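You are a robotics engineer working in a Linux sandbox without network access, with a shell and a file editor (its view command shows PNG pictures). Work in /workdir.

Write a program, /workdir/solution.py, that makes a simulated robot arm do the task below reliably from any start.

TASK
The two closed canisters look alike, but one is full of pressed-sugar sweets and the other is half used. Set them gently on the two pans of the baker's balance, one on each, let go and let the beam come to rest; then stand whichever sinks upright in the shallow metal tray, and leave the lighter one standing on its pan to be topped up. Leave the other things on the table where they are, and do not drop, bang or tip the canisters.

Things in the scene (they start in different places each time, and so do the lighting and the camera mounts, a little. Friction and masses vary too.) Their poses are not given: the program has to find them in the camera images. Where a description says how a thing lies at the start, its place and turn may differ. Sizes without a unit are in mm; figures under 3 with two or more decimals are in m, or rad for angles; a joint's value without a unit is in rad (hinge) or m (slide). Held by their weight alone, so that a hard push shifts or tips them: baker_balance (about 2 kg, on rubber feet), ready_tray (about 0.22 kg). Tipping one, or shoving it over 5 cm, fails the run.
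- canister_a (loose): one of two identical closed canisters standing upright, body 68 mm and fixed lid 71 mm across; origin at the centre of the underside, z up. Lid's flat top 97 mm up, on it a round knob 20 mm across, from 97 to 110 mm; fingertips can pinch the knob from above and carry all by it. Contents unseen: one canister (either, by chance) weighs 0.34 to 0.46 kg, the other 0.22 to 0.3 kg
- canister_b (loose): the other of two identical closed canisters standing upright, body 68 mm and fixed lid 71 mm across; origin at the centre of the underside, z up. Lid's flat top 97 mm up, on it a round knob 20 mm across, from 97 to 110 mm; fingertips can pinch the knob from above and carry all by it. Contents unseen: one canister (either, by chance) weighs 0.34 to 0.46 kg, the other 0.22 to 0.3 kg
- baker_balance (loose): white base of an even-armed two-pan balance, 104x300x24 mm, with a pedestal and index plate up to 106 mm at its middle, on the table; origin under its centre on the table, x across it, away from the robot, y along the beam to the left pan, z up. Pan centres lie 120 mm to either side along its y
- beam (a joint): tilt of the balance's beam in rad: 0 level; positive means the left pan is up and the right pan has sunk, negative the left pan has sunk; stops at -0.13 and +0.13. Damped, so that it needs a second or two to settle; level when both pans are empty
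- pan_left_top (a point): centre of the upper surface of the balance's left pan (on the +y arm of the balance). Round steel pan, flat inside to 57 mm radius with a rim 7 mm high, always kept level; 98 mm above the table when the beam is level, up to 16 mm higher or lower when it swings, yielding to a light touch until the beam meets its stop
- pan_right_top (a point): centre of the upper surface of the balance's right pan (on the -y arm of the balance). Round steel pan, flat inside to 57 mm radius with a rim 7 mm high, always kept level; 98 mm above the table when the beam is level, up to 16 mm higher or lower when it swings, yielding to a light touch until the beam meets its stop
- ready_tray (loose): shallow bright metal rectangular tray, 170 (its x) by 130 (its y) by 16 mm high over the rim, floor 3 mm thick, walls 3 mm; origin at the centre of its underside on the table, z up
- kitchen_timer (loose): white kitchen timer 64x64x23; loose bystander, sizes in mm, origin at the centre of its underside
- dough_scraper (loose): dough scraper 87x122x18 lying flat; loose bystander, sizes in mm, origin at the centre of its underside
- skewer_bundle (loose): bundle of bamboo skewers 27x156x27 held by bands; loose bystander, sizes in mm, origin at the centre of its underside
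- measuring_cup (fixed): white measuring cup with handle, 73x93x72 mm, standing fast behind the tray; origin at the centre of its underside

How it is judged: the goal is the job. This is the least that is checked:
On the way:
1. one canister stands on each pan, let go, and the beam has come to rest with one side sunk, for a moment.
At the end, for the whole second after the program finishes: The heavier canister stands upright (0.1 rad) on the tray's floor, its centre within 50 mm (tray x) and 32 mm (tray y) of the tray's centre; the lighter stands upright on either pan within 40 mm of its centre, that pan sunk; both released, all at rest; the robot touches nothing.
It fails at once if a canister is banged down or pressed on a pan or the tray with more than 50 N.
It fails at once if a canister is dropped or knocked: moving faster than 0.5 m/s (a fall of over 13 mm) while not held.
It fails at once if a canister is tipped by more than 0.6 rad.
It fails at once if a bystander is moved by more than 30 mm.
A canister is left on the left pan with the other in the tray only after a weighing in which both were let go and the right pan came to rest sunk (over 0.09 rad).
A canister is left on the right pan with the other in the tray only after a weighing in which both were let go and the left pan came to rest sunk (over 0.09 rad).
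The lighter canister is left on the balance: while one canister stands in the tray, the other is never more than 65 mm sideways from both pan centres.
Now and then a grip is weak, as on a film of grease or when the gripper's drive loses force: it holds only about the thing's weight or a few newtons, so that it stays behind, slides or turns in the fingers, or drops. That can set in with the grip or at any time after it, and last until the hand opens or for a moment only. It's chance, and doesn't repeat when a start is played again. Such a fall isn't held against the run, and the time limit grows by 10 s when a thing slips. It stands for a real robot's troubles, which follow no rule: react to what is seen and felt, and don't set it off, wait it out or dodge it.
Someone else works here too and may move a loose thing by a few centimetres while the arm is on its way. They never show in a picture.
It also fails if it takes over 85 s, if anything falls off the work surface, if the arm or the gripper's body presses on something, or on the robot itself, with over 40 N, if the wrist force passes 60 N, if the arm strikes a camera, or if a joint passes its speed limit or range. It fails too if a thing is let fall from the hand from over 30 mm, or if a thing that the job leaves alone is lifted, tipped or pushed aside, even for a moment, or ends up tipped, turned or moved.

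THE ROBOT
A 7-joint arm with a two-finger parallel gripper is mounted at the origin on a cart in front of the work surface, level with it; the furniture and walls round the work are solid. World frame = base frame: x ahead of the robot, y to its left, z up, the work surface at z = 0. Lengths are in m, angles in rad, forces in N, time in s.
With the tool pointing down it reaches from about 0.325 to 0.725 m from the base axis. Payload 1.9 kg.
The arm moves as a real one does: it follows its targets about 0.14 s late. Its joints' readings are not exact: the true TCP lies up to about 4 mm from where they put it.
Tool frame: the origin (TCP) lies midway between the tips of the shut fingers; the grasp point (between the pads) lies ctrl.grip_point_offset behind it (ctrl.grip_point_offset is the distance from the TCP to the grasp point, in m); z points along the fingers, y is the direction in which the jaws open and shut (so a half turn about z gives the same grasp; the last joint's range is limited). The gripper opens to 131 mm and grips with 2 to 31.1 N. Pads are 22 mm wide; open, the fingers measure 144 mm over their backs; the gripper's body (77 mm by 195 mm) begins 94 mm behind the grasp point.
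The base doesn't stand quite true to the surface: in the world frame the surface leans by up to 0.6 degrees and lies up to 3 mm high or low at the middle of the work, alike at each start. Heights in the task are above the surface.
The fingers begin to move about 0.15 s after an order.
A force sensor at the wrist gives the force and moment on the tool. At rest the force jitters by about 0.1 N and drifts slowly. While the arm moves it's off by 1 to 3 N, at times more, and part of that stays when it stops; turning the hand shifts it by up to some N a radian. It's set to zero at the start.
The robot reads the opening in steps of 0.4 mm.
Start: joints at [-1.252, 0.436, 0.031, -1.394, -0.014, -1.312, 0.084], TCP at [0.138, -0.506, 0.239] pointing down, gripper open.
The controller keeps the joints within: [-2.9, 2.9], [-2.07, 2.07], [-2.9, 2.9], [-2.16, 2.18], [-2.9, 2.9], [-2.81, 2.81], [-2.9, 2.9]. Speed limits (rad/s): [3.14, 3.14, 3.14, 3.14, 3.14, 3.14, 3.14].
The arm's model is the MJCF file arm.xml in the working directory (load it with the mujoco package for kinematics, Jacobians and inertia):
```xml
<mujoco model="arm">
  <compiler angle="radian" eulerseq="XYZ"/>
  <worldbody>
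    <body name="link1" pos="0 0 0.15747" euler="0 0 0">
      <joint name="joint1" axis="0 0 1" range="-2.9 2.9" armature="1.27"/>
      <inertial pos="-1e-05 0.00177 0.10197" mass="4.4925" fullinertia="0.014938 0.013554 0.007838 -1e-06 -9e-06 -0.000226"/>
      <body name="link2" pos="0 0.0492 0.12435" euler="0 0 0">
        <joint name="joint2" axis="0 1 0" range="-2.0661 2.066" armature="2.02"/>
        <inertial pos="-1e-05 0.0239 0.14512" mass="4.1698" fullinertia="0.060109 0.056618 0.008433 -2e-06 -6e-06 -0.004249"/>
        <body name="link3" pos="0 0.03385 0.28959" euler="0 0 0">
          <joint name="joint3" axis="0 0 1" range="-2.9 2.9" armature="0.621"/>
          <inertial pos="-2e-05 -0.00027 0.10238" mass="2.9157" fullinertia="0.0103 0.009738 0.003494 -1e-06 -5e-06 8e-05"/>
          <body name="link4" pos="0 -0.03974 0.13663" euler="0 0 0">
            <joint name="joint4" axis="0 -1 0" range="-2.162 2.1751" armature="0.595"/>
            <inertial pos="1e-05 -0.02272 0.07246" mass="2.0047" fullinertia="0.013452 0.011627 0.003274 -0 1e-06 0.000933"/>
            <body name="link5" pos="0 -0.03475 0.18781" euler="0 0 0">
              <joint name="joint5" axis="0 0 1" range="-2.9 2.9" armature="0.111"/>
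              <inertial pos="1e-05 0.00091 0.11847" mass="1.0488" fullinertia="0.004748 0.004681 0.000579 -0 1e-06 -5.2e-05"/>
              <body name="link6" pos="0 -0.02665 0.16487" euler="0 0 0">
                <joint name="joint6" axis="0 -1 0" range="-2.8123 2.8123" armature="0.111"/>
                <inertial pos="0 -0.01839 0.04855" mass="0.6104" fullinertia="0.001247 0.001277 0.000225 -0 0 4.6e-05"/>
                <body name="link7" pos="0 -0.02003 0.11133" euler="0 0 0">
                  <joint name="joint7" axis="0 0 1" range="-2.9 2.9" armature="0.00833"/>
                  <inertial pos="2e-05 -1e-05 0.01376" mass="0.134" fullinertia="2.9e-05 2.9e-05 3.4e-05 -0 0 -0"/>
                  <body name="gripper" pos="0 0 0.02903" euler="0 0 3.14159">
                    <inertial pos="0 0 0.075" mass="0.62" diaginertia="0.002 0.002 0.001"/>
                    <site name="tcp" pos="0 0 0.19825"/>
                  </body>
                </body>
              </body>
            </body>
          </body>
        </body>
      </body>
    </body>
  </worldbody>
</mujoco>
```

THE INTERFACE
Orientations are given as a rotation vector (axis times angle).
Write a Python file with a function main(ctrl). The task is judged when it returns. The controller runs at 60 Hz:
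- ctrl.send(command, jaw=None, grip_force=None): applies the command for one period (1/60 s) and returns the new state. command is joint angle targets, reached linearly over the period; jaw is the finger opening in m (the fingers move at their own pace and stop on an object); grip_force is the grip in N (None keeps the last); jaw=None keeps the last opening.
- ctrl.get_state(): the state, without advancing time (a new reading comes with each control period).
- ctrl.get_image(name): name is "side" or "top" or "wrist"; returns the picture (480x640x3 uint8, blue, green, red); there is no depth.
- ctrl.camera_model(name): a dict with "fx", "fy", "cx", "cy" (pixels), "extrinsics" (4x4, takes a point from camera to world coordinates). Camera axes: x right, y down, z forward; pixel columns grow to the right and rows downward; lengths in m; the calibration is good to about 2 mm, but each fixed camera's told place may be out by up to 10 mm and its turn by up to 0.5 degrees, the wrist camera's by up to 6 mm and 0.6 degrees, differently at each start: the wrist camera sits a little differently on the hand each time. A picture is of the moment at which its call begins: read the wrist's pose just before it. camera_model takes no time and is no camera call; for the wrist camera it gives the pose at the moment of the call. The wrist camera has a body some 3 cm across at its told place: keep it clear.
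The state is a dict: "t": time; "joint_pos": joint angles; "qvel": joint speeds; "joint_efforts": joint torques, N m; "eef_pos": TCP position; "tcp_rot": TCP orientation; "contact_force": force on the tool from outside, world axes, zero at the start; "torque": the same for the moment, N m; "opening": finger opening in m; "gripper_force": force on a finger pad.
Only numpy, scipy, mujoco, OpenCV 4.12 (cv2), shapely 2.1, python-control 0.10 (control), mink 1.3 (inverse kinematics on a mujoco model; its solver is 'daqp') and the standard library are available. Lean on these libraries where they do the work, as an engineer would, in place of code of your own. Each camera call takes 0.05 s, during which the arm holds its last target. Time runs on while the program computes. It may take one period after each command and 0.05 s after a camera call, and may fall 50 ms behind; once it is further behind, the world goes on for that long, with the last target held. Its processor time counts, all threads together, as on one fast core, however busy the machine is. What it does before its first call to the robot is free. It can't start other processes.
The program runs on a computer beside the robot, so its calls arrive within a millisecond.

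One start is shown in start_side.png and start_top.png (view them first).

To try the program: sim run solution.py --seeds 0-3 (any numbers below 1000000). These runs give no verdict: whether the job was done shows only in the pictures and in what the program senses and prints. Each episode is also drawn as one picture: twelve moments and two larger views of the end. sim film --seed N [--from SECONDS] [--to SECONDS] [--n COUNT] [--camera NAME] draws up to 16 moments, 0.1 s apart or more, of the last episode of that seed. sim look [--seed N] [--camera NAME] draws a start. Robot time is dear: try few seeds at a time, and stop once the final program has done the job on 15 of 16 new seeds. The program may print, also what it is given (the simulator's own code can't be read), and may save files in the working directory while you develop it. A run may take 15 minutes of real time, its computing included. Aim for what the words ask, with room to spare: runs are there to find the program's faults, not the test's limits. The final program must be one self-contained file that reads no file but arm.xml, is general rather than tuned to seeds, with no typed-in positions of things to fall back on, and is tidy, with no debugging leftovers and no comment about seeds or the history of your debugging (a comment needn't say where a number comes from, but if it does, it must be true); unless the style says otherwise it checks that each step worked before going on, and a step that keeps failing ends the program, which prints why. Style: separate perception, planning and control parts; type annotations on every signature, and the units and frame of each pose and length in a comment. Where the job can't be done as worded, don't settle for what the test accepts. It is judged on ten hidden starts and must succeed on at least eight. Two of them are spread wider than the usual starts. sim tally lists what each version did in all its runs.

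View /workdir/start_side.png

View /workdir/start_top.png

```bash
cd /workdir; ls -la; sim --help; sim run --help; sim look --help; sim film --help; nproc; python -V
```

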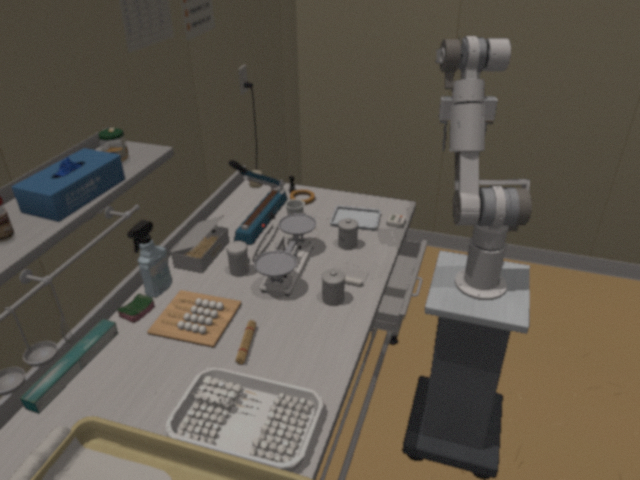

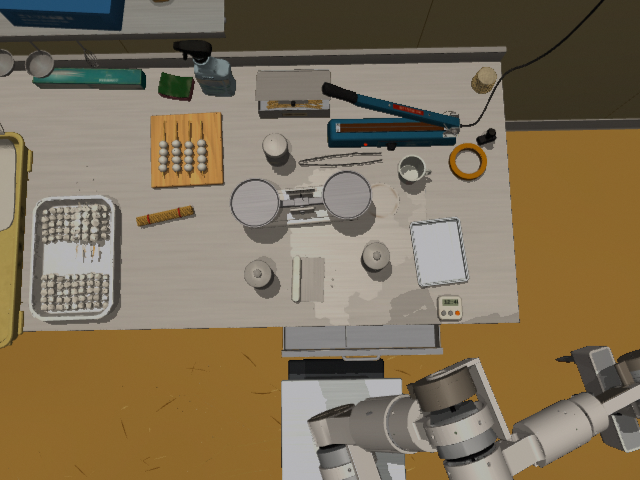

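```text
total 824
drwxr-xr-x  3 agent agent   4096 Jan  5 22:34 .
drwxr-xr-x 23 root  root    4096 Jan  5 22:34 ..
-rw-r--r--  1 agent agent   2415 Jan  1  1970 arm.xml
drwxr-xr-x  2 agent agent   4096 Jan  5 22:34 pics
-rw-r--r--  1 agent agent 444064 Jan  1  1970 start_side.png
-rw-r--r--  1 agent agent 380405 Jan  1  1970 start_top.png
usage: sim [-h] {run,look,film,tally} ...

positional arguments:
  {run,look,film,tally}

options:
  -h, --help            show this help message and exit
usage: sim run [-h] [--seeds SEEDS] [--film] program

positional arguments:
  program

options:
  -h, --help     show this help message and exit
  --seeds SEEDS
  --film
usage: sim look [-h] [--seed SEED] [--camera CAMERA]

options:
  -h, --help       show this help message and exit
  --seed SEED
  --camera CAMERA
usage: sim film [-h] [--seed SEED] [--from START] [--to STOP] [--n N]
                [--camera CAMERA]

options:
  -h, --help       show this help message and exit
  --seed SEED
  --from START
  --to STOP
  --n N
  --camera CAMERA
4
Python 3.13.15
```

```bash
cd /workdir; for s in 0 1 2 3 4 5 6 7; do sim look --seed $s --camera top; done; sim look --seed 1 --camera wrist; sim look --seed 2; ls pics; sim tally
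```

```text
picture: /workdir/pics/look_1.png
picture: /workdir/pics/look_2.png
picture: /workdir/pics/look_3.png
picture: /workdir/pics/look_4.png
picture: /workdir/pics/look_5.png
picture: /workdir/pics/look_6.png
picture: /workdir/pics/look_7.png
picture: /workdir/pics/look_8.png
picture: /workdir/pics/look_9.png
picture: /workdir/pics/look_10.png
look_1.png
look_10.png
look_2.png
look_3.png
look_4.png
look_5.png
look_6.png
look_7.png
look_8.png
look_9.png
no runs yet
```

```bash
cd /workdir; python -c "
import cv2,numpy as np
I=[cv2.imread(f'pics/look_{i}.png') for i in range(1,11)]
print([i.shape for i in I])
cv2.imwrite('m1.png',np.vstack([np.hstack(I[0:2]),np.hstack(I[2:4])]))
cv2.imwrite('m2.png',np.vstack([np.hstack(I[4:6]),np.hstack(I[6:8])]))
"
```

View /workdir/m1.png

View /workdir/m2.png

View /workdir/pics/look_9.png

```text
[(480, 640, 3), (480, 640, 3), (480, 640, 3), (480, 640, 3), (480, 640, 3), (480, 640, 3), (480, 640, 3), (480, 640, 3), (480, 640, 3), (480, 640, 3)]
```

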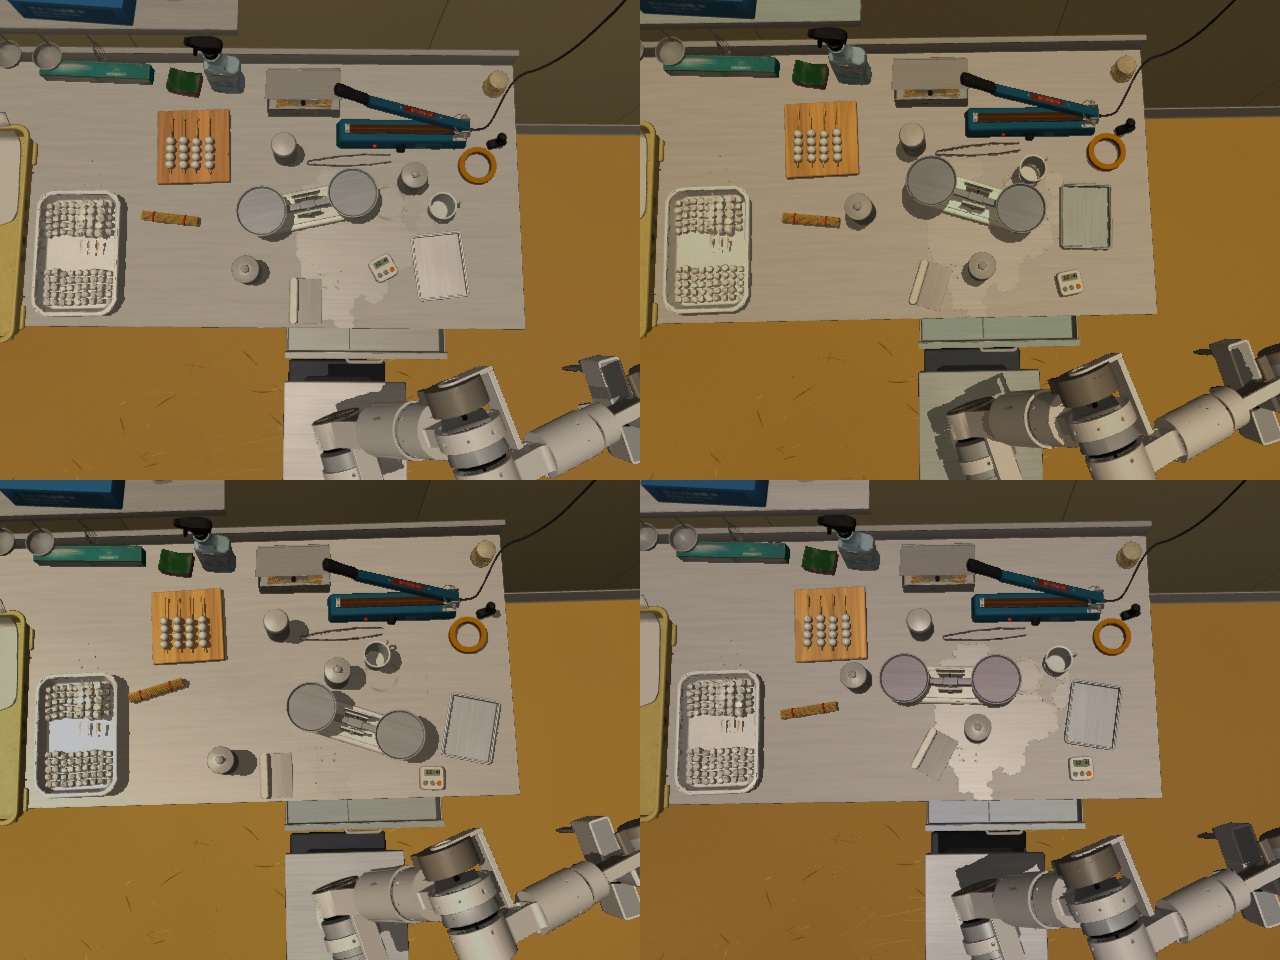

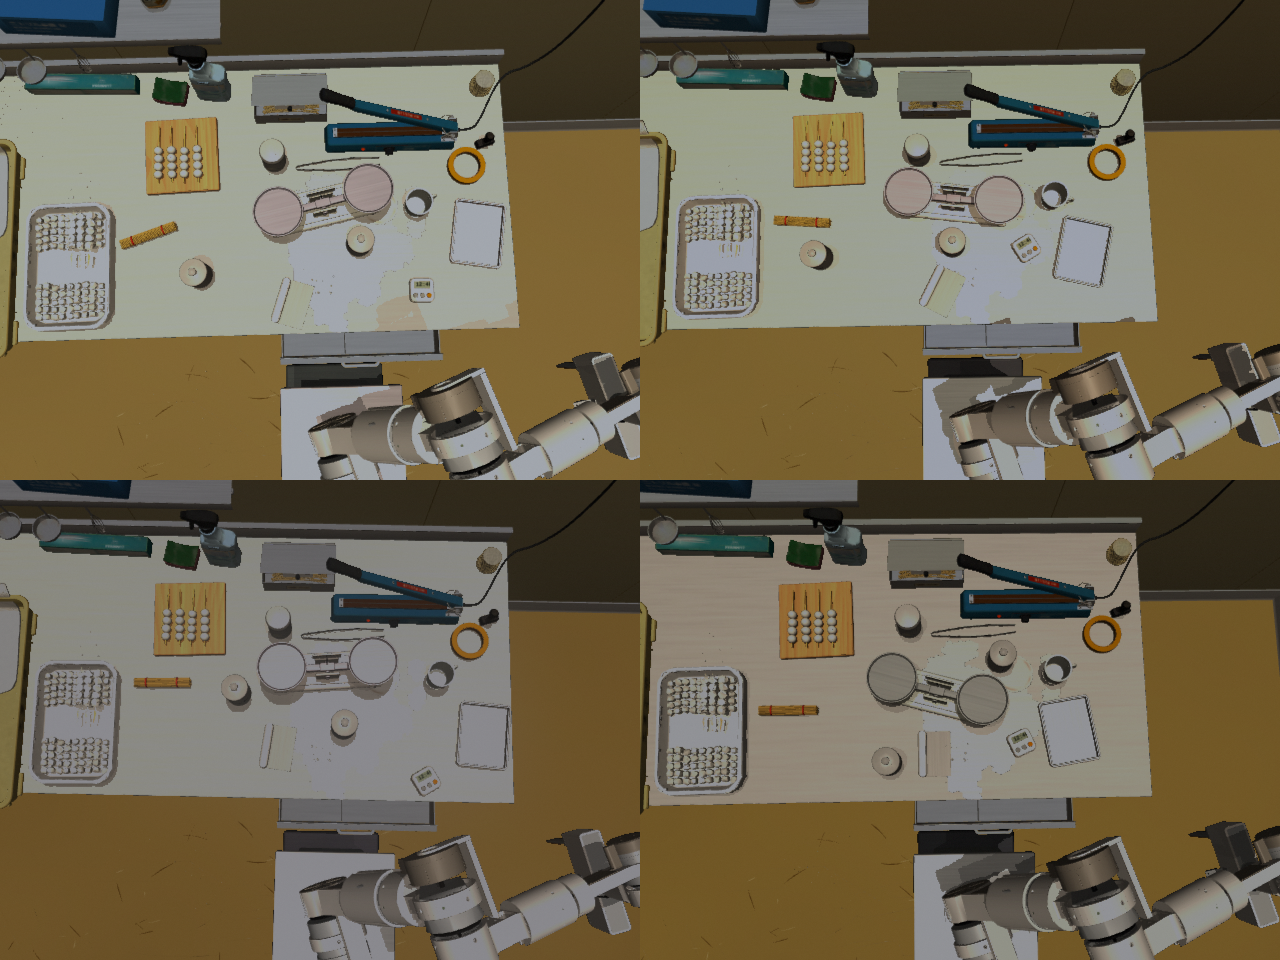

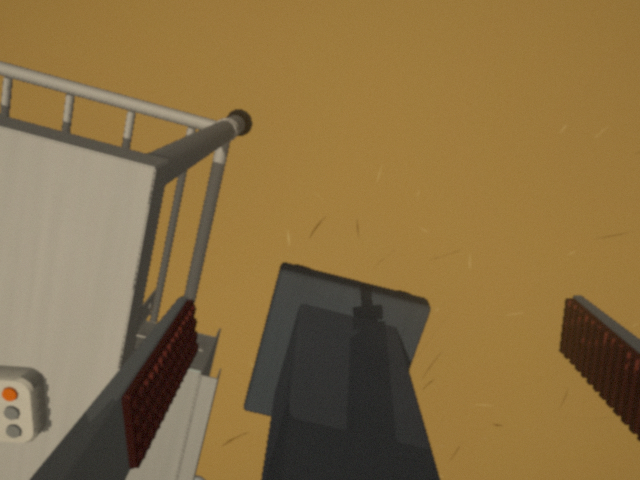

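```bash
cd /workdir; mkdir -p data; cat > probe0.py <<'E'
import numpy as np, pickle, time
def main(ctrl):
    np.set_printoptions(precision=4,suppress=True)
    s=ctrl.get_state(); print(s, ctrl.grip_point_offset, [a for a in dir(ctrl) if a[0]!='_'])
    d={}
    for n in ('top','side','wrist'):
        m=ctrl.camera_model(n); print(n,m); d[n]=(m,ctrl.get_image(n))
    d['top2']=ctrl.get_image('top'); d['s']=s
    pickle.dump(d,open(f'data/p0_{time.time():.2f}.pkl','wb'))
E
sim run probe0.py --seeds 0; ls data pics
```

```text
seed 0: ran (1.5 s)
  peaks (forces smoothed over 0.04 s; joint_speed as a share of its limit): {'wrist_N': 0.21, 'joint_speed': 0.0}
  printed:
    {'t': 0.0, 'joint_pos': array([-1.2522,  0.445 ,  0.0329, -1.3999, -0.0118, -1.3124,  0.0837]), 'qvel': array([-0.0037, -0.0113, -0.0055,  0.0052, -0.0011,  0.0054,  0.0009]), 'joint_efforts': array([ -0.2686, -24.6978,  -1.7767,   8.7322,  -0.6418,  -0.0302,
             0.0351]), 'eef_pos': array([ 0.1387, -0.5031,  0.2314]), 'tcp_rot': array([-2.4895,  1.8985,  0.0181]), 'contact_force': array([0., 0., 0.]), 'torque': array([-0.0018, -0.0012, -0.0028]), 'gripper_force': 0.0, 'opening': 0.13120199999999999} 0.0115 ['Unreachable', 'camera_model', 'get_image', 'get_state', 'grip_point_offset', 'send']
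    top {'fx': 577.3584273573775, 'fy': 577.3584273573775, 'cx': 318.6114902384788, 'cy': 234.37320547660758, 'extrinsics': array([[-0.0003, -0.9868,  0.1622,  0.2898],
           [-1.    , -0.0007, -0.006 ,  0.0798],
           [ 0.006 , -0.1622, -0.9867,  1.5537],
           [ 0.    ,  0.    ,  0.    ,  1.    ]])}
    side {'fx': 543.4844489598855, 'fy': 543.4844489598855, 'cx': 318.0834464599915, 'cy': 238.91664135905114, 'extrinsics': array([[-0.9489, -0.1555,  0.2745,  0.0219],
           [-0.315 ,  0.515 , -0.7972,  1.4544],
           [-0.0174, -0.8429, -0.5377,  1.0314],
           [ 0.    ,  0.    ,  0.    ,  1.    ]])}
    wrist {'fx': 531.5550305898927, 'fy': 531.5550305898927, 'cx': 329.1012943651979, 'cy': 235.69399580475692, 'extrinsics': array([[-0.9641, -0.2552, -0.0732,  0.1811],
           [-0.2655,  0.9251,  0.2716, -0.5753],
           [-0.0016,  0.2812, -0.9596,  0.4092],
           [ 0.    ,  0.    ,  0.    ,  1.    ]])}
1 run
data:
p0_1799188751.03.pkl

pics:
look_1.png
look_10.png
look_2.png
look_3.png
look_4.png
look_5.png
look_6.png
look_7.png
look_8.png
look_9.png
```

```bash
cd /workdir; cat > v0.py <<'E'
import pickle,glob,cv2,numpy as np
from scipy.spatial.transform import Rotation as R
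np.set_printoptions(precision=4,suppress=True)
d=pickle.load(open(glob.glob('data/p0*')[0],'rb'))
s=d['s'];T=np.eye(4);T[:3,:3]=R.from_rotvec(s['tcp_rot']).as_matrix();T[:3,3]=s['eef_pos']
print(T);print(np.linalg.inv(T)@d['wrist'][0]['extrinsics'])
im=d['top'][1];print((im.astype(float)-d['top2']).std())
cv2.imwrite('m1.png',cv2.resize(im[110:340,200:530],None,fx=4,fy=4,interpolation=cv2.INTER_CUBIC))
import mujoco
m=mujoco.MjModel.from_xml_path('arm.xml');dd=mujoco.MjData(m);dd.qpos[:]=s['joint_pos'];mujoco.mj_forward(m,dd);print(dd.site_xpos,dd.site_xmat,dd.xpos)
E
python v0.py
```

View /workdir/m1.png

```text
[[ 0.2646 -0.9644 -0.0027  0.1387]
 [-0.9642 -0.2646  0.0155 -0.5031]
 [-0.0157 -0.0015 -0.9999  0.2314]
 [ 0.      0.      0.      1.    ]]
[[ 0.0009 -0.9639 -0.2661  0.078 ]
 [ 1.      0.0009  0.0001 -0.022 ]
 [ 0.0001 -0.2661  0.9639 -0.179 ]
 [ 0.      0.      0.      1.    ]]
1.1685005227989471
[[ 0.1387 -0.5031  0.2314]] [[ 0.2646 -0.9644 -0.0027 -0.9642 -0.2646  0.0155 -0.0157 -0.0015 -0.9999]] [[ 0.      0.      0.    ]
 [ 0.      0.      0.1575]
 [ 0.0467  0.0154  0.2818]
 [ 0.1179 -0.0924  0.5432]
 [ 0.099  -0.1618  0.666 ]
 [ 0.1287 -0.3433  0.6147]
 [ 0.1585 -0.5015  0.57  ]
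 [ 0.1393 -0.5067  0.4586]
 [ 0.1393 -0.5062  0.4296]]
```

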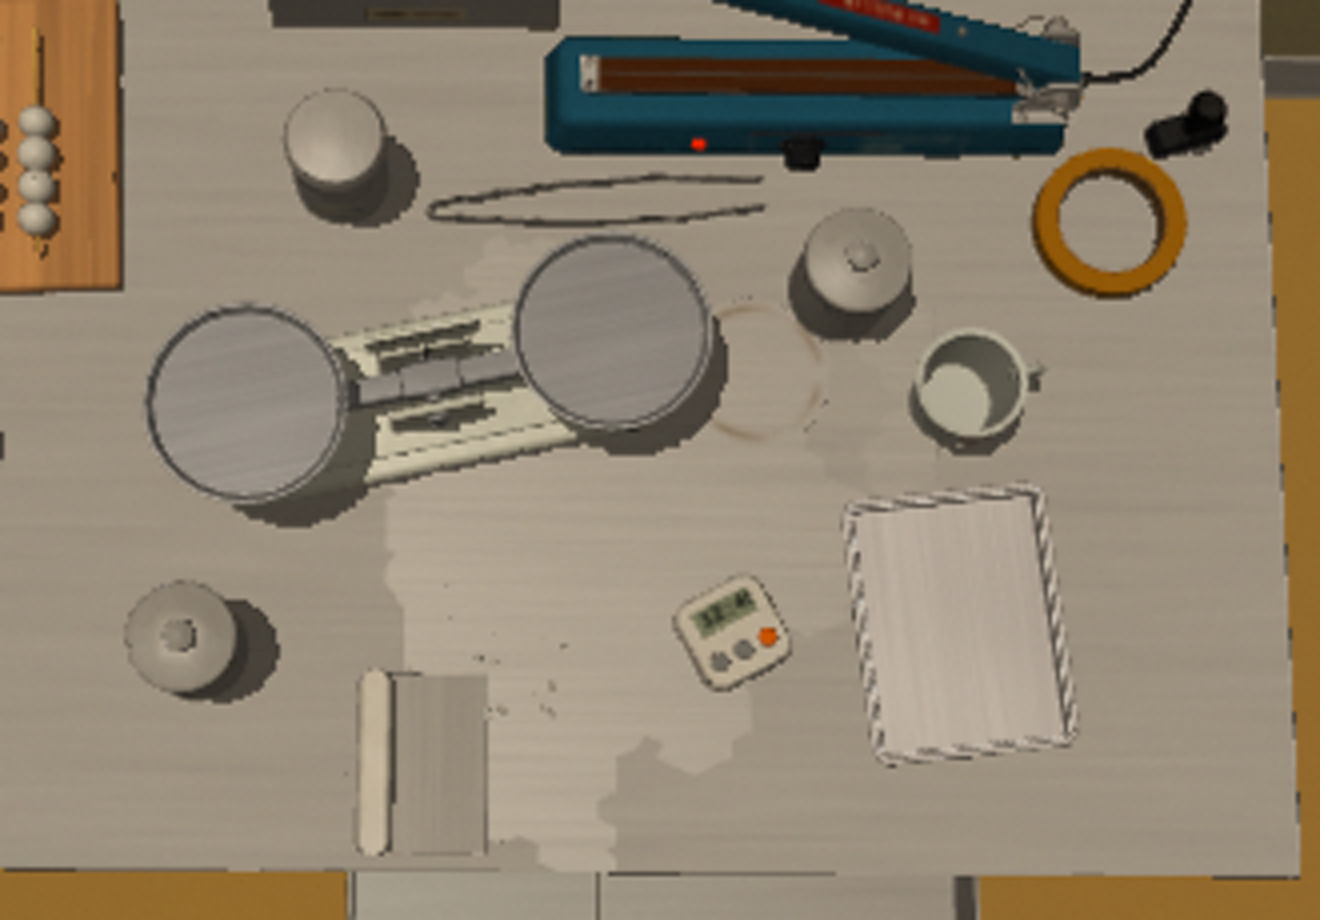

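```bash
cd /workdir; mkdir -p tops; for i in 1 2 3 4 5 6 7 8; do cp pics/look_$i.png tops/$((i-1)).png; done
for s in $(seq 8 39); do p=$(sim look --seed $s --camera top | awk '{print $2}'); cp $p tops/$s.png; done; ls tops | wc -l
cat > top.py <<'E'
import pickle,glob,cv2,numpy as np,time
d=pickle.load(open(glob.glob('data/p0*')[0],'rb'));M=d['top'][0]
K=np.array([[M['fx'],0,M['cx']],[0,M['fy'],M['cy']],[0,0,1]]);P=K@np.linalg.inv(M['extrinsics'])[:3]
RES=.0015;X0,Y0=0.1,-0.8;NX,NY=int(.8/RES),int(1.6/RES)
def field(im,z,eps=1.5):
    H=P@np.array([[RES,0,X0],[0,RES,Y0],[0,0,z],[0,0,1]])
    w=cv2.warpPerspective(im.astype(np.float32),H,(NX,NY),flags=cv2.INTER_CUBIC|cv2.WARP_INVERSE_MAP,borderMode=cv2.BORDER_REPLICATE)
    gx=cv2.Scharr(w,-1,1,0)/32;gy=cv2.Scharr(w,-1,0,1)/32
    a,b,c=[cv2.GaussianBlur(v.mean(2),(0,0),0.9) for v in (gx*gx,gy*gy,gx*gy)]
    n=a+b+eps**2
    return (a-b)/n,2*c/n
def corr(F,pts,ang):
    h=int(np.abs(pts).max()/RES)+2;ij=np.round(pts/RES).astype(int)+h;out=0
    for f,v in zip(F,(np.cos(2*ang),np.sin(2*ang))):
        k=np.zeros((2*h+1,)*2,np.float32);np.add.at(k,(ij[:,1],ij[:,0]),v/len(v));out=out+cv2.filter2D(f,-1,k,borderType=cv2.BORDER_CONSTANT)
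    return out
def ring(r):
    a=np.linspace(0,2*np.pi,240,endpoint=False);return r*np.c_[np.cos(a),np.sin(a)],a
def rect(a,b,yaw):
    t=np.linspace(-.9,.9,60);o=np.ones(60)
    p=np.r_[np.c_[a*o,b*t],np.c_[-a*o,b*t],np.c_[a*t,b*o],np.c_[a*t,-b*o]];n=np.r_[0*o,0*o,o*np.pi/2,o*np.pi/2]
    c,s=np.cos(yaw),np.sin(yaw);return p@np.array([[c,s],[-s,c]]),n+yaw
gx,gy=np.meshgrid(X0+RES*np.arange(NX),Y0+RES*np.arange(NY));rr=np.hypot(gx,gy);mask=(rr>.3)&(rr<.78)
def peaks(S,n):
    S=(S*mask).astype(np.float32);o=[]
    for _ in range(n):
        _,v,_,l=cv2.minMaxLoc(S);o.append((v,np.array([X0+RES*l[0],Y0+RES*l[1]]),l));cv2.circle(S,l,int(.05/RES),0,-1)
    return o
def px(p,z):
    u=P@np.r_[p,z,1];return tuple(int(v) for v in u[:2]/u[2])
np.set_printoptions(precision=2,suppress=True);T=[]
for s in range(40):
    im=cv2.imread(f'tops/{s}.png');t=time.process_time()
    F=field(im,.104);pa=peaks(corr(F,*ring(.06)),3)
    L=corr(field(im,.095),*ring(.0355));Kn=corr(field(im,.107),*ring(.010));Kn=cv2.dilate(Kn,np.ones((3,3)))
    ca=peaks(np.sqrt(np.maximum(L,0)*np.maximum(Kn,0)),4)
    F=field(im,.014);tr=peaks(np.max([corr(F,*rect(.083,.063,y)) for y in np.radians(np.arange(0,180,4))],0),2)
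    print(s,'pan',np.array([p[0] for p in pa]),round(np.linalg.norm(pa[0][1]-pa[1][1]),3),'can',np.array([p[0] for p in ca]),np.array([L[p[2][::-1]] for p in ca]),'tray',np.array([p[0] for p in tr]),'r',np.array([np.linalg.norm(p[1]) for p in pa[:2]+ca[:2]+tr[:1]]),round(time.process_time()-t,1))
    for p in pa[:2]:cv2.circle(im,px(p[1],.1),4,(255,0,0),-1)
    for p in ca[:2]:cv2.circle(im,px(p[1],.1),18,(0,0,255),1)
    cv2.circle(im,px(ca[2][1],.1),18,(0,255,255),1)
    cv2.circle(im,px(tr[0][1],.01),4,(0,255,0),-1);T.append(im[110:340,160:540])
cv2.imwrite('m1.png',np.vstack([np.hstack(T[i:i+5]) for i in range(0,40,5)]))
E
python top.py
```

View /workdir/m1.png

```text
40
0 pan [0.91 0.9  0.44] 0.239 can [0.6  0.59 0.48 0.44] [0.78 0.78 0.39 0.8 ] tray [0.76 0.53] r [0.63 0.64 0.71 0.51 0.52] 1.5
1 pan [0.91 0.9  0.48] 0.242 can [0.64 0.58 0.51 0.42] [0.79 0.83 0.4  0.34] tray [0.92 0.54] r [0.6  0.68 0.69 0.45 0.65] 1.4
2 pan [0.91 0.9  0.45] 0.238 can [0.67 0.59 0.54 0.44] [0.79 0.79 0.53 0.66] tray [0.71 0.52] r [0.56 0.49 0.52 0.65 0.61] 1.4
3 pan [0.9  0.89 0.46] 0.239 can [0.72 0.64 0.59 0.45] [0.9  0.82 0.6  0.79] tray [0.78 0.54] r [0.62 0.66 0.5  0.72 0.61] 1.4
4 pan [0.91 0.91 0.45] 0.243 can [0.65 0.64 0.48 0.48] [0.8  0.75 0.81 0.38] tray [0.88 0.57] r [0.65 0.62 0.52 0.58 0.65] 1.4
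5 pan [0.9  0.89 0.46] 0.238 can [0.7  0.68 0.5  0.5 ] [0.84 0.75 0.43 0.74] tray [0.77 0.55] r [0.62 0.68 0.52 0.65 0.56] 1.4
6 pan [0.9  0.89 0.44] 0.239 can [0.64 0.61 0.48 0.45] [0.8  0.75 0.42 0.33] tray [0.88 0.57] r [0.68 0.68 0.51 0.67 0.6 ] 1.4
7 pan [0.93 0.93 0.46] 0.241 can [0.73 0.65 0.48 0.47] [0.82 0.83 0.41 0.78] tray [0.78 0.5 ] r [0.57 0.67 0.48 0.69 0.54] 1.4
8 pan [0.91 0.91 0.46] 0.238 can [0.68 0.66 0.5  0.49] [0.82 0.83 0.56 0.57] tray [0.91 0.53] r [0.53 0.6  0.66 0.49 0.62] 1.4
9 pan [0.92 0.92 0.47] 0.234 can [0.69 0.58 0.53 0.44] [0.82 0.78 0.51 0.5 ] tray [0.84 0.53] r [0.59 0.55 0.47 0.62 0.61] 1.4
10 pan [0.91 0.9  0.46] 0.236 can [0.66 0.61 0.52 0.48] [0.89 0.84 0.8  0.51] tray [0.75 0.53] r [0.5  0.61 0.45 0.65 0.55] 1.4
11 pan [0.83 0.83 0.55] 0.242 can [0.59 0.55 0.52 0.47] [0.55 0.6  0.79 0.37] tray [0.8  0.48] r [0.61 0.59 0.37 0.48 0.53] 1.3
12 pan [0.91 0.91 0.47] 0.233 can [0.66 0.55 0.48 0.47] [0.84 0.82 0.55 0.74] tray [0.85 0.53] r [0.63 0.64 0.49 0.66 0.64] 1.3
13 pan [0.93 0.9  0.46] 0.241 can [0.7  0.69 0.52 0.44] [0.84 0.83 0.44 0.81] tray [0.68 0.51] r [0.58 0.69 0.48 0.52 0.57] 1.3
14 pan [0.9  0.9  0.44] 0.24 can [0.62 0.61 0.54 0.45] [0.83 0.81 0.77 0.34] tray [0.82 0.58] r [0.63 0.6  0.47 0.6  0.55] 1.4
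15 pan [0.92 0.92 0.42] 0.244 can [0.7  0.62 0.48 0.42] [0.85 0.82 0.42 0.6 ] tray [0.9  0.54] r [0.52 0.64 0.46 0.68 0.63] 1.3
16 pan [0.92 0.92 0.49] 0.238 can [0.69 0.66 0.48 0.42] [0.84 0.81 0.48 0.56] tray [0.83 0.53] r [0.57 0.62 0.46 0.47 0.6 ] 1.4
17 pan [0.93 0.92 0.43] 0.241 can [0.65 0.64 0.57 0.42] [0.79 0.79 0.54 0.64] tray [0.9  0.49] r [0.53 0.61 0.51 0.65 0.63] 1.3
18 pan [0.92 0.9  0.47] 0.238 can [0.69 0.67 0.48 0.46] [0.84 0.81 0.5  0.76] tray [0.86 0.53] r [0.48 0.58 0.45 0.69 0.66] 1.4
19 pan [0.9  0.89 0.43] 0.237 can [0.69 0.63 0.48 0.47] [0.82 0.85 0.56 0.4 ] tray [0.88 0.57] r [0.59 0.66 0.45 0.54 0.53] 1.3
20 pan [0.84 0.81 0.48] 0.236 can [0.56 0.53 0.37 0.37] [0.83 0.59 0.9  0.34] tray [0.67 0.49] r [0.52 0.5  0.62 0.56 0.61] 1.4
21 pan [0.89 0.87 0.43] 0.236 can [0.74 0.71 0.47 0.44] [0.8  0.8  0.45 0.75] tray [0.83 0.54] r [0.61 0.6  0.64 0.43 0.64] 1.4
22 pan [0.9  0.88 0.43] 0.239 can [0.68 0.64 0.51 0.44] [0.83 0.76 0.54 0.54] tray [0.78 0.58] r [0.62 0.63 0.48 0.63 0.62] 1.4
23 pan [0.79 0.75 0.65] 0.238 can [0.64 0.59 0.52 0.46] [0.85 0.72 0.81 0.87] tray [0.73 0.47] r [0.64 0.71 0.6  0.58 0.54] 1.4
24 pan [0.92 0.92 0.46] 0.243 can [0.68 0.6  0.48 0.4 ] [0.75 0.73 0.41 0.32] tray [0.84 0.52] r [0.56 0.6  0.59 0.73 0.64] 1.4
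25 pan [0.83 0.81 0.62] 0.239 can [0.58 0.52 0.44 0.44] [0.77 0.76 0.44 0.78] tray [0.83 0.53] r [0.55 0.53 0.65 0.53 0.65] 1.4
26 pan [0.91 0.88 0.5 ] 0.236 can [0.67 0.67 0.47 0.47] [0.83 0.84 0.54 0.53] tray [0.79 0.5 ] r [0.62 0.64 0.52 0.61 0.54] 1.4
27 pan [0.9  0.89 0.48] 0.236 can [0.62 0.61 0.44 0.43] [0.81 0.82 0.5  0.43] tray [0.86 0.6 ] r [0.62 0.68 0.68 0.52 0.55] 1.4
28 pan [0.92 0.91 0.46] 0.241 can [0.75 0.63 0.5  0.46] [0.82 0.74 0.47 0.38] tray [0.8  0.53] r [0.66 0.6  0.48 0.63 0.55] 1.5
29 pan [0.9  0.89 0.45] 0.24 can [0.64 0.62 0.52 0.48] [0.82 0.83 0.47 0.75] tray [0.89 0.55] r [0.64 0.63 0.46 0.54 0.54] 1.5
30 pan [0.88 0.88 0.46] 0.236 can [0.65 0.57 0.48 0.39] [0.82 0.78 0.4  0.72] tray [0.78 0.5 ] r [0.56 0.62 0.61 0.5  0.63] 1.5
31 pan [0.92 0.91 0.48] 0.236 can [0.74 0.67 0.53 0.48] [0.8  0.79 0.81 0.43] tray [0.86 0.52] r [0.54 0.57 0.61 0.43 0.62] 1.5
32 pan [0.91 0.91 0.41] 0.238 can [0.73 0.67 0.47 0.46] [0.77 0.83 0.69 0.38] tray [0.82 0.58] r [0.52 0.62 0.66 0.47 0.51] 1.6
33 pan [0.92 0.91 0.49] 0.237 can [0.71 0.64 0.54 0.48] [0.8  0.75 0.79 0.53] tray [0.85 0.48] r [0.43 0.55 0.51 0.56 0.57] 1.6
34 pan [0.93 0.92 0.48] 0.24 can [0.71 0.67 0.47 0.47] [0.81 0.75 0.56 0.41] tray [0.72 0.53] r [0.53 0.53 0.58 0.7  0.63] 1.6
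35 pan [0.92 0.91 0.45] 0.24 can [0.66 0.56 0.48 0.45] [0.83 0.81 0.44 0.74] tray [0.63 0.55] r [0.63 0.63 0.56 0.72 0.59] 1.6
36 pan [0.92 0.91 0.47] 0.237 can [0.64 0.63 0.58 0.39] [0.73 0.76 0.55 0.49] tray [0.81 0.55] r [0.57 0.54 0.5  0.52 0.66] 1.7
37 pan [0.92 0.9  0.44] 0.237 can [0.68 0.66 0.5  0.45] [0.83 0.77 0.46 0.79] tray [0.69 0.53] r [0.63 0.65 0.53 0.54 0.54] 1.6
38 pan [0.91 0.91 0.41] 0.242 can [0.65 0.63 0.5  0.47] [0.84 0.78 0.42 0.7 ] tray [0.95 0.51] r [0.58 0.54 0.44 0.68 0.57] 1.6
39 pan [0.92 0.92 0.46] 0.239 can [0.71 0.67 0.5  0.46] [0.79 0.79 0.38 0.74] tray [0.75 0.58] r [0.63 0.65 0.73 0.54 0.56] 1.6
```

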